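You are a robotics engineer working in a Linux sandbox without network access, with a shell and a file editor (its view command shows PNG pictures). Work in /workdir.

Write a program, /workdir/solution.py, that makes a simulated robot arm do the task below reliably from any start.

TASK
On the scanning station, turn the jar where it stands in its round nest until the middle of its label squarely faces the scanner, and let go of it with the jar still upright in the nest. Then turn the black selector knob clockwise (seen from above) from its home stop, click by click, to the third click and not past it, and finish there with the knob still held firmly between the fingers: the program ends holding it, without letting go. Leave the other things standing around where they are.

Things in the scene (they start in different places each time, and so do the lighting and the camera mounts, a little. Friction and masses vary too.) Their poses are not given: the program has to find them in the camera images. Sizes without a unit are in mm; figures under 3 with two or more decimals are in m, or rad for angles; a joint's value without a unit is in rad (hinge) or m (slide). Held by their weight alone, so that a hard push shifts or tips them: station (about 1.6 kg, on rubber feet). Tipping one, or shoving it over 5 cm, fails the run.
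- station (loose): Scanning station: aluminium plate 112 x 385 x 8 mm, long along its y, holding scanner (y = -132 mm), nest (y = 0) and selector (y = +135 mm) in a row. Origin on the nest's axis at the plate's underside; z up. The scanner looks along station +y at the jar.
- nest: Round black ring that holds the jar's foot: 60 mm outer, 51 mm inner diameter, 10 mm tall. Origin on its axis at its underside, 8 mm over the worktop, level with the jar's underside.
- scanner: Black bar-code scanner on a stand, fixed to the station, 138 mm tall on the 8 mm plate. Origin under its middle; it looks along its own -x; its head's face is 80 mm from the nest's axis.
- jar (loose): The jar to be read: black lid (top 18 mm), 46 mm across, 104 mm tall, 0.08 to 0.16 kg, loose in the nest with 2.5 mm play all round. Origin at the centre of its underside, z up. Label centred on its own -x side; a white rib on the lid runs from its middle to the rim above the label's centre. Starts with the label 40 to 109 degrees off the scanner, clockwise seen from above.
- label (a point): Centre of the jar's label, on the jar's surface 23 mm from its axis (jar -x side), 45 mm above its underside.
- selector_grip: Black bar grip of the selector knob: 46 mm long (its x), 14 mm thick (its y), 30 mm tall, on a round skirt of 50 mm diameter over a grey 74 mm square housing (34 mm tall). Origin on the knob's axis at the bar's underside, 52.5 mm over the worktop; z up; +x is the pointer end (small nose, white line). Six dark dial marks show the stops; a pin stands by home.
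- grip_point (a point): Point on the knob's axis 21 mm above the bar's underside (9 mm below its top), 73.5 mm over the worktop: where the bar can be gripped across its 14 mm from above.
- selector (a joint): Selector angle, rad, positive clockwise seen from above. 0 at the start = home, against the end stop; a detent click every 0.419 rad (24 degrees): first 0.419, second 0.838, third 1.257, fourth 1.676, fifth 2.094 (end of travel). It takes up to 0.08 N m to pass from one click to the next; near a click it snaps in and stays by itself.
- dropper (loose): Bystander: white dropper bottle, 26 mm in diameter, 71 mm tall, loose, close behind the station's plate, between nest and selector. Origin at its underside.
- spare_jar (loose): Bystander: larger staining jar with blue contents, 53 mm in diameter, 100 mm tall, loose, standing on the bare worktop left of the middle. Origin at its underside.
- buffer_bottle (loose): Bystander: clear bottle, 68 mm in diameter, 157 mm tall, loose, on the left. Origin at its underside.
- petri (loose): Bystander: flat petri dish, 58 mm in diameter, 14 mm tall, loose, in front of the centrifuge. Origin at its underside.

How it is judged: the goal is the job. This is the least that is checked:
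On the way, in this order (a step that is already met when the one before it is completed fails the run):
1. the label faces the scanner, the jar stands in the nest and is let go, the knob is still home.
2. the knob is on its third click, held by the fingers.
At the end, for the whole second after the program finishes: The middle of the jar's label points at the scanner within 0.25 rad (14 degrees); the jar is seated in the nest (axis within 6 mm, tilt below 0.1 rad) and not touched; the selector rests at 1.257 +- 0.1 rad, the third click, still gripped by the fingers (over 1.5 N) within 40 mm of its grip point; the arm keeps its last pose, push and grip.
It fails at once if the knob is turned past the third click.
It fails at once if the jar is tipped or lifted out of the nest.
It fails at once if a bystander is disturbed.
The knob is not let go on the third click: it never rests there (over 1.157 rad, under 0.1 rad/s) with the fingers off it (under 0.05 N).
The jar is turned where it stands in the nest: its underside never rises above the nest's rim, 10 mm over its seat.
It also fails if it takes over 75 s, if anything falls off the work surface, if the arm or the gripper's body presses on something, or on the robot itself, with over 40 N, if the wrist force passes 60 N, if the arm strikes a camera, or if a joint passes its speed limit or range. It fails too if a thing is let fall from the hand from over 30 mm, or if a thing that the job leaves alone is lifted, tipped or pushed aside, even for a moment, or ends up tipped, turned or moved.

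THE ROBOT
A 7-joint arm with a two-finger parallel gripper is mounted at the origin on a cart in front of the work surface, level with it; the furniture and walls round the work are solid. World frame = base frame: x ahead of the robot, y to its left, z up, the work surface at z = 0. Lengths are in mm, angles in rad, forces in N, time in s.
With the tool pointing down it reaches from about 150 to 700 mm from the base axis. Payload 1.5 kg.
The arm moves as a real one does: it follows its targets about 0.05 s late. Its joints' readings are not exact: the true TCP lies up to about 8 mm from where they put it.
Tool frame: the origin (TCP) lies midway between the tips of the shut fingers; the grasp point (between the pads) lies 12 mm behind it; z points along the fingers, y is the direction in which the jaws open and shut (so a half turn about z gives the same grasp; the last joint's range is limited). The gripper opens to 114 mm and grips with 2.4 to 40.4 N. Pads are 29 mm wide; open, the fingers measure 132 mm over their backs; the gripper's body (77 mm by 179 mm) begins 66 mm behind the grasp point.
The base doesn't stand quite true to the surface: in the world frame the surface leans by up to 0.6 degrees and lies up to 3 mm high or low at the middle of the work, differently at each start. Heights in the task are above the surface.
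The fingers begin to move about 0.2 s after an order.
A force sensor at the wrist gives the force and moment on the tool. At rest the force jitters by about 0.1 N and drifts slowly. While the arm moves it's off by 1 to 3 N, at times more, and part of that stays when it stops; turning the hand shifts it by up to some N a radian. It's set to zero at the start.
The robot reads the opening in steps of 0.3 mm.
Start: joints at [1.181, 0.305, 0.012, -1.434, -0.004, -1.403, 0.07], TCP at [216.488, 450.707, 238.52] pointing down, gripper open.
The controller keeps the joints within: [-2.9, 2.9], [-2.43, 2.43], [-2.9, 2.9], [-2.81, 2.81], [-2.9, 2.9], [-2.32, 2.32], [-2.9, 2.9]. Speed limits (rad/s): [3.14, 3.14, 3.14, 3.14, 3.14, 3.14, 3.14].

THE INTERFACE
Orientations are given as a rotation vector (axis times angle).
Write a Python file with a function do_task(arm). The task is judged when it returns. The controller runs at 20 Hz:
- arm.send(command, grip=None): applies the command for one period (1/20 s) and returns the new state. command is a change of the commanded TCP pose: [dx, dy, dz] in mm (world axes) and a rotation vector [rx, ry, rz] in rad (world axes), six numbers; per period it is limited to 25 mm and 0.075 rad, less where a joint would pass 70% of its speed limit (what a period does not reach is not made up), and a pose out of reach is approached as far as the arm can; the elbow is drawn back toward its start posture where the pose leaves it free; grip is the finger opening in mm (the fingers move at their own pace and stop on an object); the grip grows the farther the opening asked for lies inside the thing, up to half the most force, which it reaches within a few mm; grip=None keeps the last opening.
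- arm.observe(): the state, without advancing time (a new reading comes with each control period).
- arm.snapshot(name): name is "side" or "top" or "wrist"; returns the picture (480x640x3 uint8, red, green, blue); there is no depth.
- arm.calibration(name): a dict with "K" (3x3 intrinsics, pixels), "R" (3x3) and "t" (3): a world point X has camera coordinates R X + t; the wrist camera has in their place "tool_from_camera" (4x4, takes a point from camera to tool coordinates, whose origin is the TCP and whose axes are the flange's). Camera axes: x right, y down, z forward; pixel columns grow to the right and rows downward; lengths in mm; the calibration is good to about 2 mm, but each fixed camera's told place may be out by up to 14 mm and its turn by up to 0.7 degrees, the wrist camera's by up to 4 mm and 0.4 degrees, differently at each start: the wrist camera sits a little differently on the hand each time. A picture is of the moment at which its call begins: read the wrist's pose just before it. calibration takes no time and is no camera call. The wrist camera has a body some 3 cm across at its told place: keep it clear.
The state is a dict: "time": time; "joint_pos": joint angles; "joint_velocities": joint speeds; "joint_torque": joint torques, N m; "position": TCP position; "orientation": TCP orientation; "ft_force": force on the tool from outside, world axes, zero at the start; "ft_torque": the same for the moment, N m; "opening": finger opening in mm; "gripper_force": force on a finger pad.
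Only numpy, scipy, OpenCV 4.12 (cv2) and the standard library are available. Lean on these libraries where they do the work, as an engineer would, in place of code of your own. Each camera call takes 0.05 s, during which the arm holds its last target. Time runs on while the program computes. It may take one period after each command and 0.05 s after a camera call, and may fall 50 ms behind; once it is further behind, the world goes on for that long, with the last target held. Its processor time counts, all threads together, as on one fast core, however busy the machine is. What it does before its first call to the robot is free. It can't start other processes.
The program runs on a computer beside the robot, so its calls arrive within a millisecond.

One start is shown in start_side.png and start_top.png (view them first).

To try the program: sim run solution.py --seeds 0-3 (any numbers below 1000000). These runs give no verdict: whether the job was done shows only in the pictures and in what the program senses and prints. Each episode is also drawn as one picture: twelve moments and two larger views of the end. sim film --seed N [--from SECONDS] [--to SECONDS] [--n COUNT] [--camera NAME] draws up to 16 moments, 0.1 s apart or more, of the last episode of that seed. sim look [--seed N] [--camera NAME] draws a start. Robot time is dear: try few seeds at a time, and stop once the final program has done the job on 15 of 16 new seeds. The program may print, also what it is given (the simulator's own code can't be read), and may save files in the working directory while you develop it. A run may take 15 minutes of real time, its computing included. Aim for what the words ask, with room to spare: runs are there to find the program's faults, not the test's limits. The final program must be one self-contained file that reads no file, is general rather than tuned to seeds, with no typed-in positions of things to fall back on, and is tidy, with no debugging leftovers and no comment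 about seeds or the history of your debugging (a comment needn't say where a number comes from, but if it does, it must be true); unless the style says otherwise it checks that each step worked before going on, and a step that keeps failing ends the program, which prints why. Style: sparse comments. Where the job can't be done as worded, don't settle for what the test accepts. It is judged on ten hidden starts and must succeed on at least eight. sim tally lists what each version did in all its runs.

View /workdir/start_side.png

View /workdir/start_top.png

```bash
cd /workdir; ls -la; sim --help; sim run --help; sim look --help; sim film --help; python3 -V; nproc
```

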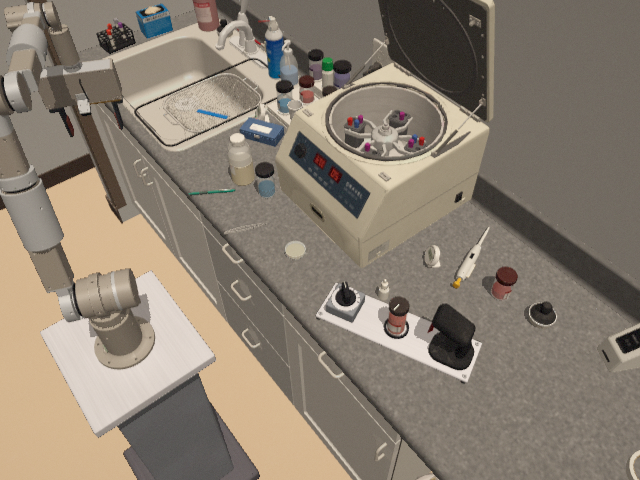

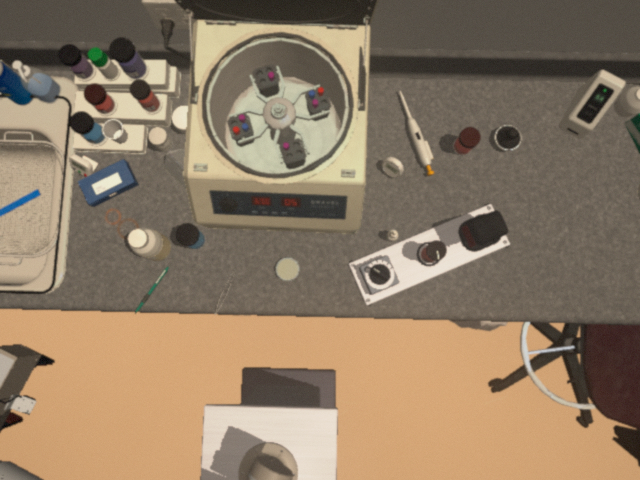

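```text
total 972
drwxr-xr-x  3 agent agent   4096 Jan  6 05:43 .
drwxr-xr-x 23 root  root    4096 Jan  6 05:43 ..
drwxr-xr-x  2 agent agent   4096 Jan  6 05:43 pics
-rw-r--r--  1 agent agent 507873 Jan  1  1970 start_side.png
-rw-r--r--  1 agent agent 471289 Jan  1  1970 start_top.png
usage: sim [-h] {run,look,film,tally} ...

positional arguments:
  {run,look,film,tally}

options:
  -h, --help            show this help message and exit
usage: sim run [-h] [--seeds SEEDS] [--film] program

positional arguments:
  program

options:
  -h, --help     show this help message and exit
  --seeds SEEDS
  --film
usage: sim look [-h] [--seed SEED] [--camera CAMERA]

options:
  -h, --help       show this help message and exit
  --seed SEED
  --camera CAMERA
usage: sim film [-h] [--seed SEED] [--from START] [--to STOP] [--n N]
                [--camera CAMERA]

options:
  -h, --help       show this help message and exit
  --seed SEED
  --from START
  --to STOP
  --n N
  --camera CAMERA
Python 3.13.15
4
```

```bash
cd /workdir; for s in 0 1 2 3 4 5 6 7; do sim look --seed $s --camera top; done; sim look --seed 0 --camera wrist; sim look --seed 0 --camera side; ls -la pics; sim tally; python3 -c "import cv2, scipy, numpy; print(cv2.__version__, scipy.__version__, numpy.__version__)"; python3 -c "import matplotlib"
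```

```text
picture: /workdir/pics/look_1.png
picture: /workdir/pics/look_2.png
picture: /workdir/pics/look_3.png
picture: /workdir/pics/look_4.png
picture: /workdir/pics/look_5.png
picture: /workdir/pics/look_6.png
picture: /workdir/pics/look_7.png
picture: /workdir/pics/look_8.png
picture: /workdir/pics/look_9.png
picture: /workdir/pics/look_10.png
total 4608
drwxr-xr-x 2 agent agent   4096 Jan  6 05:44 .
drwxr-xr-x 3 agent agent   4096 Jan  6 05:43 ..
-rw-r--r-- 1 agent agent 472988 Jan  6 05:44 look_1.png
-rw-r--r-- 1 agent agent 498801 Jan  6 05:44 look_10.png
-rw-r--r-- 1 agent agent 472989 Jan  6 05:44 look_2.png
-rw-r--r-- 1 agent agent 479588 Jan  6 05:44 look_3.png
-rw-r--r-- 1 agent agent 476945 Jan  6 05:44 look_4.png
-rw-r--r-- 1 agent agent 478897 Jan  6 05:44 look_5.png
-rw-r--r-- 1 agent agent 482251 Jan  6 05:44 look_6.png
-rw-r--r-- 1 agent agent 472345 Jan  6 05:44 look_7.png
-rw-r--r-- 1 agent agent 479297 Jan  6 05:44 look_8.png
-rw-r--r-- 1 agent agent 376731 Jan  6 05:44 look_9.png
no runs yet
4.12.0 1.16.1 2.3.5
Traceback (most recent call last):
  File "<string>", line 1, in <module>
    import matplotlib
ModuleNotFoundError: No module named 'matplotlib'
```

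```bash
cd /workdir; python3 -c "
import cv2,numpy as np
im=[cv2.imread(f'pics/look_{i}.png') for i in range(1,9)]
print(im[0].shape)
c=[cv2.resize(i[100:360,280:620],None,fx=1.5,fy=1.5,interpolation=cv2.INTER_CUBIC) for i in im]
cv2.imwrite('m.png',np.vstack([np.hstack(c[0:3]),np.hstack(c[3:6]),np.hstack(c[6:8]+[c[0]*0])]))"
```

View /workdir/m.png

View /workdir/pics/look_9.png

```text
(480, 640, 3)
```

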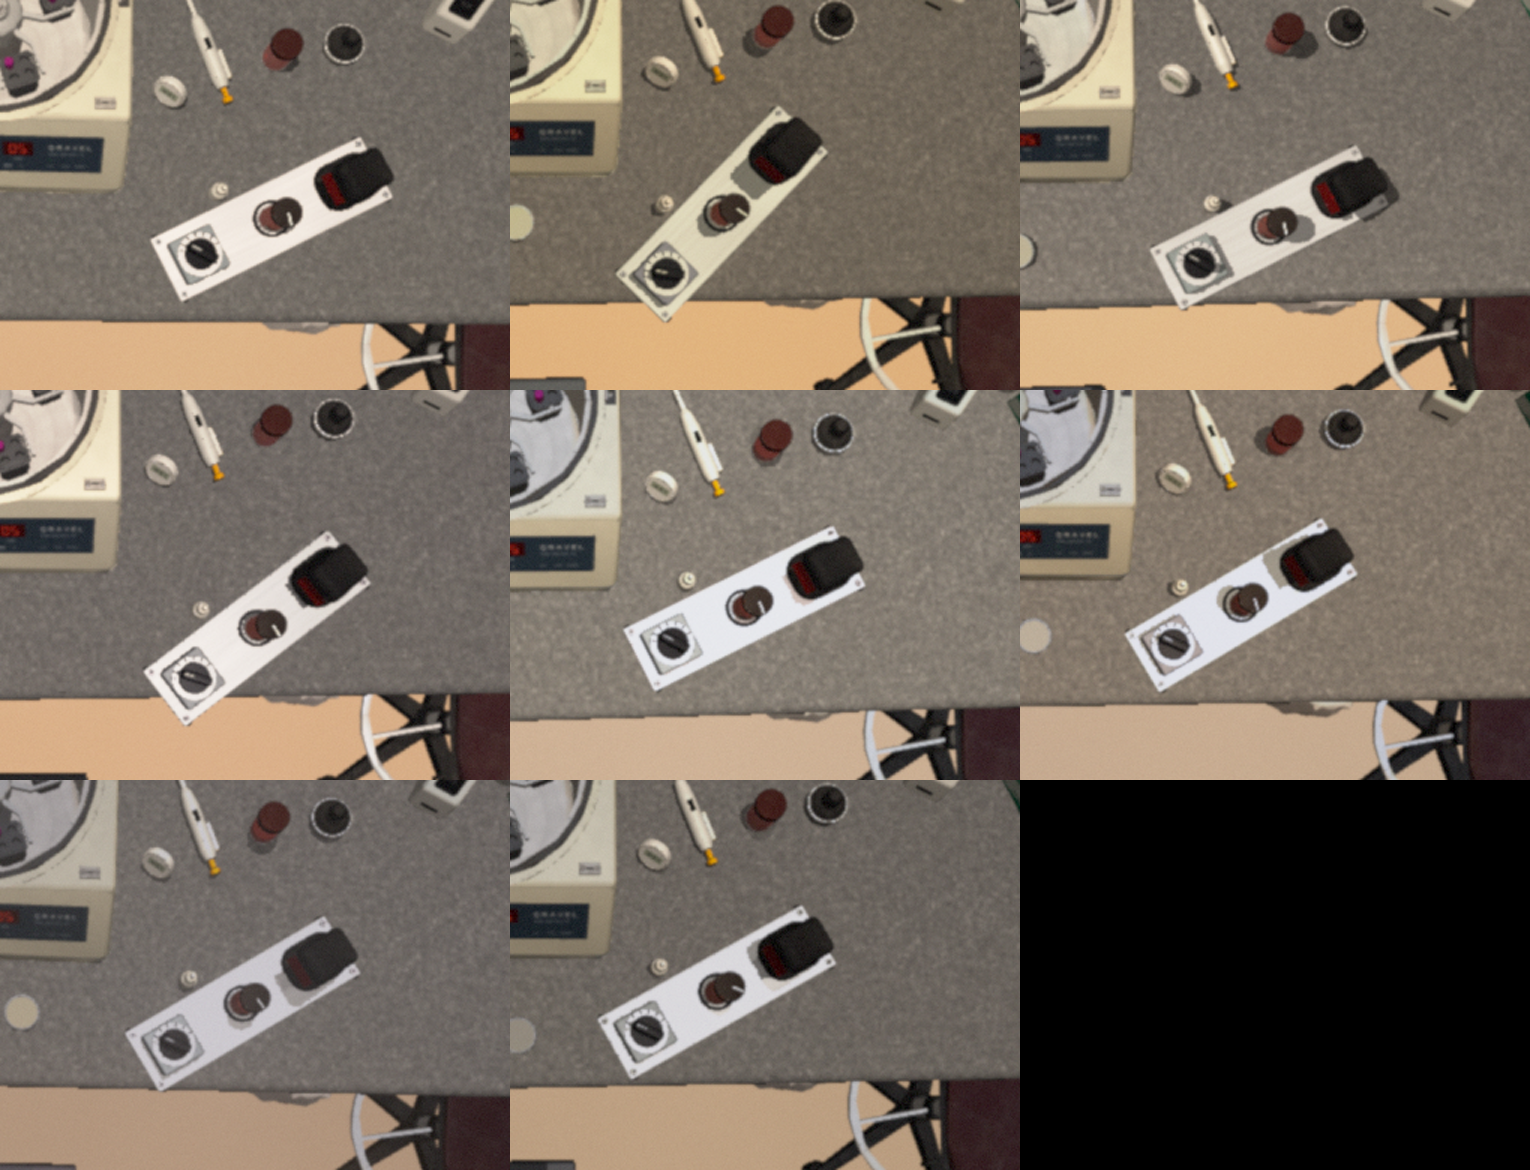

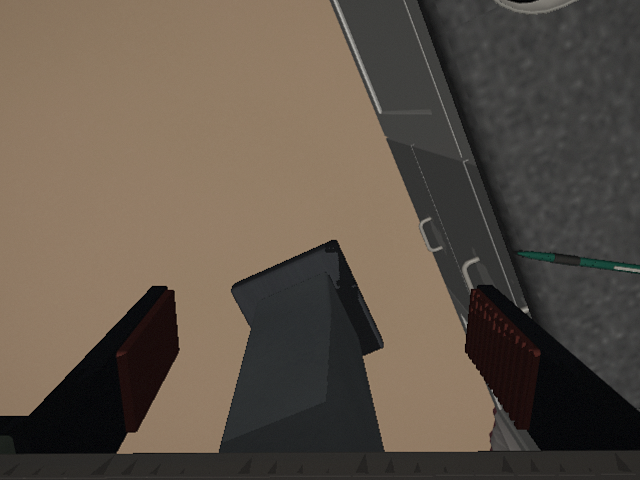

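```bash
cd /workdir; mkdir -p dev; cat > dev/p0.py <<'E'
import numpy as np, pickle
np.set_printoptions(precision=4, suppress=True)
def do_task(arm):
    s=arm.observe(); print(s)
    d={'s':s}
    for n in ('top','side','wrist'):
        c=arm.calibration(n); print(n,c)
        d[n]=(c,arm.snapshot(n))
    pickle.dump(d,open('/workdir/dev/p0.pkl','wb'))
E
sim run dev/p0.py --seeds 0; ls dev pics
```

```text
seed 0: ran (1.45 s)
  peaks (forces smoothed over 0.04 s; joint_speed as a share of its limit): {'wrist_N': 0.05, 'joint_speed': 0.0}
  printed:
    {'time': 0.0, 'joint_pos': array([ 1.1824,  0.3049,  0.0146, -1.4388, -0.0003, -1.4028,  0.0682]), 'joint_velocities': array([-0.001 , -0.0009, -0.0012, -0.0002,  0.0014, -0.0009,  0.0001]), 'joint_torque': array([ -0.0973, -19.9801,  -0.5023,   8.3092,  -0.4164,  -0.2974,
             0.0057]), 'position': array([212.9812, 450.3779, 236.5264]), 'orientation': array([-2.6545, -1.6794,  0.01  ]), 'ft_force': array([0., 0., 0.]), 'ft_torque': array([-0.0016, -0.001 , -0.0024]), 'gripper_force': 0.0, 'opening': 114.24000000000001}
    top {'K': array([[570.6619,   0.    , 314.3789],
           [  0.    , 570.6619, 241.5965],
           [  0.    ,   0.    ,   1.    ]]), 'R': array([[-0.003 , -1.    , -0.0043],
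           [-0.9933,  0.0035, -0.1157],
           [ 0.1157,  0.0039, -0.9933]]), 't': array([ -91.359 ,  543.6392, 1331.2414])}
    side {'K': array([[572.0853,   0.    , 323.5711],
           [  0.    , 572.0853, 235.7596],
           [  0.    ,   0.    ,   1.    ]]), 'R': array([[ 0.7602, -0.6491, -0.0267],
           [-0.5081, -0.5685, -0.647 ],
           [ 0.4048,  0.5055, -0.762 ]]), 't': array([-461.616 ,  236.8972, 1355.4626])}
    wrist {'K': array([[452.6726,   0.    , 307.2765],
           [  0.    , 452.6726, 238.2169],
           [  0.    ,   0.    ,   1.    ]]), 'tool_from_camera': array([[   0.0001,   -0.9633,   -0.2685,   77.2191],
           [   1.    ,    0.0002,   -0.0003,   -3.8065],
           [   0.0003,   -0.2685,    0.9633, -163.8562],
           [   0.    ,    0.    ,    0.    ,    1.    ]])}
1 run
dev:
p0.pkl
p0.py

pics:
look_1.png
look_10.png
look_2.png
look_3.png
look_4.png
look_5.png
look_6.png
look_7.png
look_8.png
look_9.png
```

```bash
cd /workdir; cat > dev/lib.py <<'E'
import cv2
import numpy as np
from scipy.spatial.transform import Rotation

def rot2(a):
    return np.array([[np.cos(a), -np.sin(a)], [np.sin(a), np.cos(a)]])

class View:
    def __init__(self, image, K, R, t):
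        self.image, self.K, self.R, self.t = image, np.asarray(K), np.asarray(R), np.asarray(t)
        self.grey = cv2.cvtColor(image, cv2.COLOR_RGB2GRAY).astype(np.float32)
    def project(self, X):
        p = (np.asarray(X) @ self.R.T + self.t) @ self.K.T
        return p[..., :2] / p[..., 2:]
    def on_plane(self, px, z):
        px=np.asarray(px,float)
        rays = np.concatenate([px, np.ones_like(px[..., :1])], -1) @ np.linalg.inv(self.K).T @ self.R
        eye = -self.R.T @ self.t
        return eye + rays * ((z - eye[2]) / rays[..., 2:])
    def sample(self, X, img=None):
        p = self.project(X).astype(np.float32)
        return cv2.remap(self.grey if img is None else img, p, None, cv2.INTER_LINEAR, borderMode=cv2.BORDER_REPLICATE)

def grid(centre, half, step, z):
    x = centre[0] + np.arange(-half[0], half[0] + step / 2, step)
    y = centre[1] + np.arange(-half[1], half[1] + step / 2, step)
    X, Y = np.meshgrid(x, y)
    return np.dstack([X, Y, np.full_like(X, z)])

def find_station(view):
    step = 4.0
    area = grid((450, 0), (450, 850), step, 8.0)
    plan = view.sample(area)
    cell = grid((0, 0), (220, 220), step, 0)[..., :2]
    best = (-1,)
    for yaw in np.radians(np.arange(0, 360, 3)):
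        x, y = np.moveaxis(cell @ rot2(yaw), -1, 0)
        t = np.zeros(x.shape, np.float32)
        plate = (abs(x) < 56) & (abs(y) < 192.5)
        around = (abs(x) < 72) & (abs(y) < 208) & ~plate
        dark = (np.hypot(x, y) < 30) | (np.hypot(x, y - 135) < 22) | ((abs(x) < 40) & (abs(y + 132) < 48))
        t[plate] = 1; t[around | dark] = -1
        inside = plate | around
        t[inside] -= t[inside].mean()
        m=inside.astype(np.float32)
        num = cv2.matchTemplate(plan, t, cv2.TM_CCORR)
        s1=cv2.matchTemplate(plan, m, cv2.TM_CCORR); s2=cv2.matchTemplate(plan**2, m, cv2.TM_CCORR)
        score=num/np.sqrt(np.maximum(s2-s1**2/m.sum(),1e3))/np.linalg.norm(t)
        _, s, _, (i, j) = cv2.minMaxLoc(score)
        if s > best[0]:
            h = len(cell) // 2
            best = (s, area[j + h, i + h, :2], yaw)
    return best
E
cat > dev/t1.py <<'E'
import sys,pickle,time; sys.path.insert(0,'dev')
from lib import *
cv2.setNumThreads(1)
d=pickle.load(open('dev/p0.pkl','rb')); c=d['top'][0]
for f in [f'pics/look_{i}.png' for i in range(1,9)]+['start_top.png']:
    v=View(cv2.imread(f)[...,::-1].copy(),c['K'],c['R'],c['t'])
    t=time.time(); s,p,y=find_station(v); print(s,p,np.degrees(y),p+rot2(y)@[0,135],time.time()-t)
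v=View(d['top'][1],c['K'],c['R'],c['t']); c=d['side'][0]; w=View(d['side'][1],c['K'],c['R'],c['t'])
cv2.imwrite('m.png',cv2.resize(np.hstack([v.image[60:330,180:520],w.image[100:370,240:580]])[...,::-1],None,fx=2.5,fy=2.5,interpolation=cv2.INTER_CUBIC))
E
python3 dev/t1.py
```

View /workdir/m.png

```text
0.7555192708969116 [ 536. -450.] 27.0 [ 474.71128254 -329.71411923] 0.30779480934143066
0.666904628276825 [ 548. -354.] 45.0 [ 452.54058454 -258.54058454] 0.2880246639251709
0.6788817048072815 [ 524. -414.] 27.0 [ 462.71128254 -293.71411923] 0.29102253913879395
0.734889805316925 [ 508. -426.] 36.0 [ 428.64899094 -316.78270576] 0.4024016857147217
0.7380751967430115 [ 540. -390.] 27.0 [ 478.71128254 -269.71411923] 0.28702759742736816
0.7367008328437805 [ 544. -366.] 29.999999999999996 [ 476.5        -249.08657049] 0.29337191581726074
0.7679898142814636 [ 528. -402.] 29.999999999999996 [ 460.5        -285.08657049] 0.29483819007873535
0.7665337920188904 [ 548. -346.] 29.999999999999996 [ 480.5        -229.08657049] 0.2962944507598877
0.6938827037811279 [ 516. -370.] 24.000000000000004 [ 461.09055318 -246.67136322] 0.2842228412628174
```

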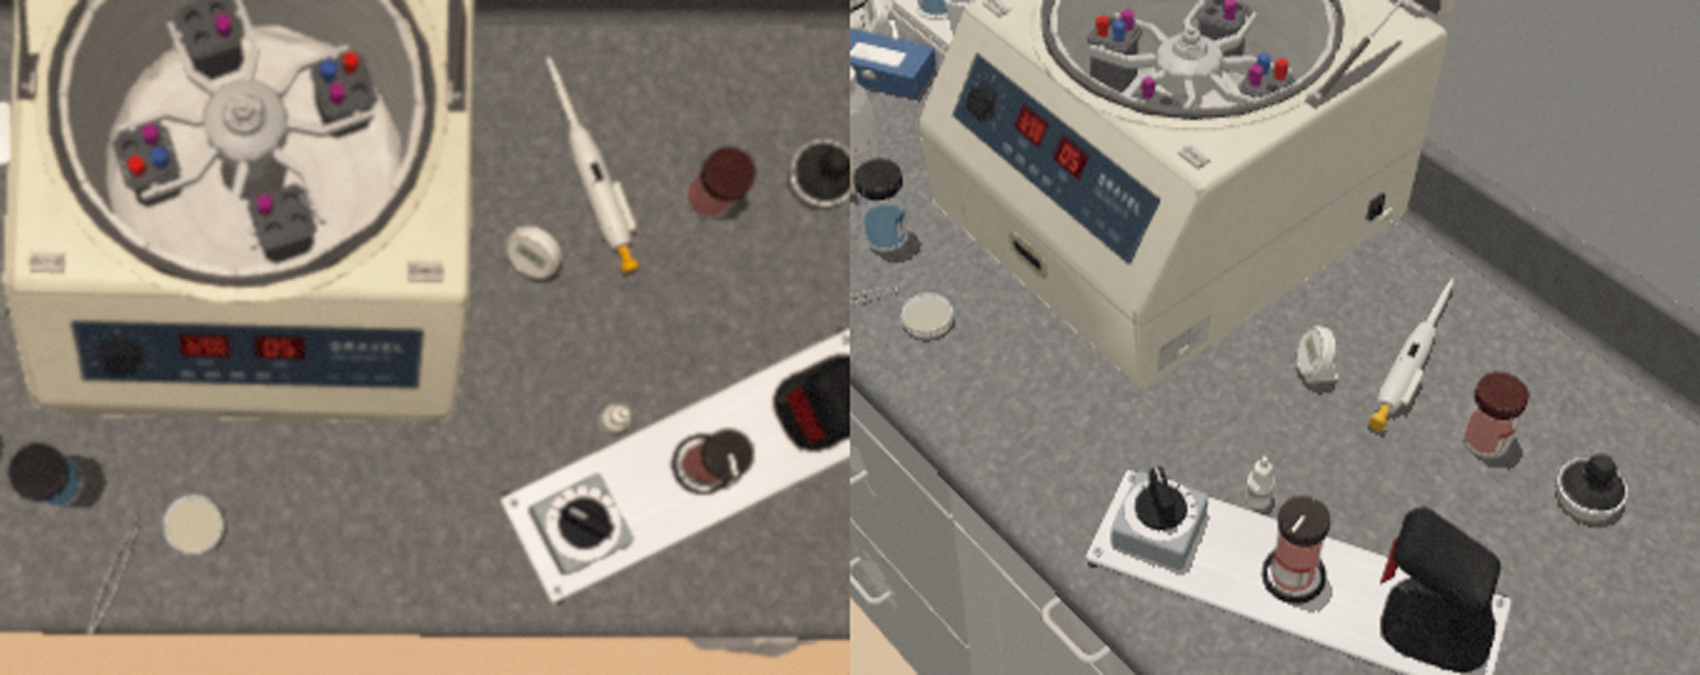

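```bash
cd /workdir; cat > dev/t2.py <<'E'
import sys,pickle; sys.path.insert(0,'dev')
from lib import *
d=pickle.load(open('dev/p0.pkl','rb'))
P=[d[n][0]['K']@np.c_[d[n][0]['R'],d[n][0]['t']] for n in('top','side')]
for a,b in [((367,176),(380,177)),((363,225),(355,227))]:
    X=cv2.triangulatePoints(P[0],P[1],np.array(a,float),np.array(b,float)).ravel(); print(X[:3]/X[3])
E
python3 dev/t2.py
cat > dev/p1.py <<'E'
import sys,pickle,time
E
cat dev/lib.py >> dev/p1.py
cat >> dev/p1.py <<'E'
np.set_printoptions(precision=3, suppress=True, linewidth=160)
def down(yaw): return Rotation.from_euler('z',yaw)*Rotation.from_euler('x',np.pi)
class Hand:
    def __init__(s,arm):
        s.arm=arm; st=arm.observe(); s.p=np.array(st['position']); s.r=Rotation.from_rotvec(st['orientation'])
    def step(s,p,r,grip=None):
        st=s.arm.send(np.r_[p-s.p,(r*s.r.inv()).as_rotvec()],grip); s.p=p; s.r=r; return st
    def move(s,p,yaw,v=200,w=0.9,grip=None):
        p=np.array(p,float); p0,r0=s.p,s.r; rv=(down(yaw)*r0.inv()).as_rotvec()
        n=int(max(np.linalg.norm(p-p0)/v,np.linalg.norm(rv)/w,0.25)*20*1.5)+1
        for k in range(1,n+1):
            u=k/n; u=u*u*(3-2*u); s.step(p0+u*(p-p0),Rotation.from_rotvec(u*rv)*r0,grip)
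    def wait(s,n,grip=None):
        for _ in range(n): st=s.step(s.p,s.r,grip)
        return st
def do_task(arm):
    c=arm.calibration('top'); top=arm.snapshot('top')
    sc,p,yaw=find_station(View(top,c['K'],c['R'],c['t'])); print(sc,p,yaw)
    h=Hand(arm); D={'top':(c,top),'cal':arm.calibration('wrist'),'coarse':(p,yaw),'shots':[]}
    def shot(tag):
        h.wait(6); st=arm.observe(); im=arm.snapshot('wrist'); D['shots'].append((tag,st,im))
        print(tag,round(st['time'],2),st['position'],st['position']-h.p,(Rotation.from_rotvec(st['orientation'])*h.r.inv()).as_rotvec(),st['joint_pos'],st['ft_force'],st['opening'])
    h.move([220,420,320],1.1)
    h.move([400,100,320],0.6,v=300)
    knob=p+rot2(yaw)@[0,135]; mid=p+rot2(yaw)@[0,30]
    h.move([*(mid-rot2(yaw)@[0,0]),260],yaw,v=300); shot('survey')
    h.move([*p,170],yaw); shot('jar170')
    h.move([*p,135],yaw); shot('jar135')
    h.move([*p,135],yaw-1.0); shot('jar135a')
    h.move([*p,135],yaw-2.0); shot('jar135b')
    h.move([*p,170],yaw,grip=60); 
    h.move([*knob,170],yaw+0.5); shot('k170')
    h.move([*knob,110],yaw+0.5,grip=40); shot('k110')
    h.move([*knob,110],yaw-0.8); shot('k110a')
    h.wait(20,grip=0); shot('shut')
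    pickle.dump(D,open('/workdir/dev/d_%d.pkl'%int(time.time()*10),'wb'))
E
sim run dev/p1.py --seeds 1; ls dev
```

```text
[ 639.99071301 -193.80799171  250.12436408]
[ 558.74296145 -195.4062654   135.57479109]
seed 1: ran (22.21 s, 0.26 s of it while the program computed)
  peaks (forces smoothed over 0.04 s; joint_speed as a share of its limit): {'wrist_N': 1.44, 'joint_speed': 0.27}
  printed:
    0.6661233901977539 [ 496. -358.] 0.7853981633974483
    survey 5.41 [ 480.102 -336.197  260.376] [5.315 0.59  0.376] [ 0.003 -0.005 -0.004] [-0.47   0.535 -0.161 -1.051  0.087 -1.558 -1.392] [-1.882 -0.923 -0.092] 114.24000000000001
    jar170 6.51 [ 500.    -357.354  171.316] [4.    0.646 1.316] [ 0.003 -0.006 -0.005] [-0.526  0.615 -0.078 -1.152  0.052 -1.373 -1.38 ] [-1.566 -0.751  0.207] 114.24000000000001
    jar135 7.26 [ 499.895 -357.375  136.079] [3.895 0.625 1.079] [ 0.003 -0.006 -0.006] [-0.544  0.629 -0.046 -1.221  0.034 -1.289 -1.37 ] [-2.111 -0.789  0.082] 114.24000000000001
    jar135a 9.31 [ 499.773 -356.922  135.498] [3.773 1.078 0.498] [-0.004 -0.003 -0.007] [-0.494  0.644 -0.128 -1.21   0.078 -1.288 -0.396] [-7.109  0.705 -0.021] 114.24000000000001
    jar135b 11.36 [ 501.098 -357.796  136.781] [5.098 0.204 1.781] [-0.008  0.001 -0.005] [-0.471  0.655 -0.166 -1.195  0.097 -1.296  0.591] [-8.681  5.454  0.105] 114.24000000000001
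    k170 16.11 [ 404.403 -261.841  173.79 ] [3.862 0.7   3.79 ] [ 0.004 -0.008 -0.005] [-0.661  0.276  0.191 -1.65  -0.048 -1.215 -1.74 ] [0.098 0.301 0.138] 59.84
    k110 16.96 [ 403.309 -261.946  111.56 ] [2.768 0.595 1.56 ] [ 0.006 -0.004 -0.007] [-0.611  0.344  0.129 -1.739 -0.042 -1.061 -1.748] [0.784 0.616 0.324] 40.120000000000005
    k110a 19.51 [ 404.838 -261.816  111.356] [4.298 0.725 1.356] [-0.003 -0.005 -0.007] [-0.413  0.381 -0.122 -1.7    0.052 -1.057 -0.529] [-5.986 -0.369  0.081] 40.120000000000005
    shut 20.86 [ 404.486 -261.899  111.986] [3.945 0.642 1.986] [-0.004 -0.007 -0.006] [-0.441  0.372 -0.085 -1.708  0.035 -1.055 -0.517] [-6.188 -0.565 -0.276] 0.34
seed 1 drawn, picture: /workdir/pics/film_2_1.png
1 run
d_17992143956.pkl
lib.py
p0.pkl
p0.py
p1.py
t1.py
t2.py
```

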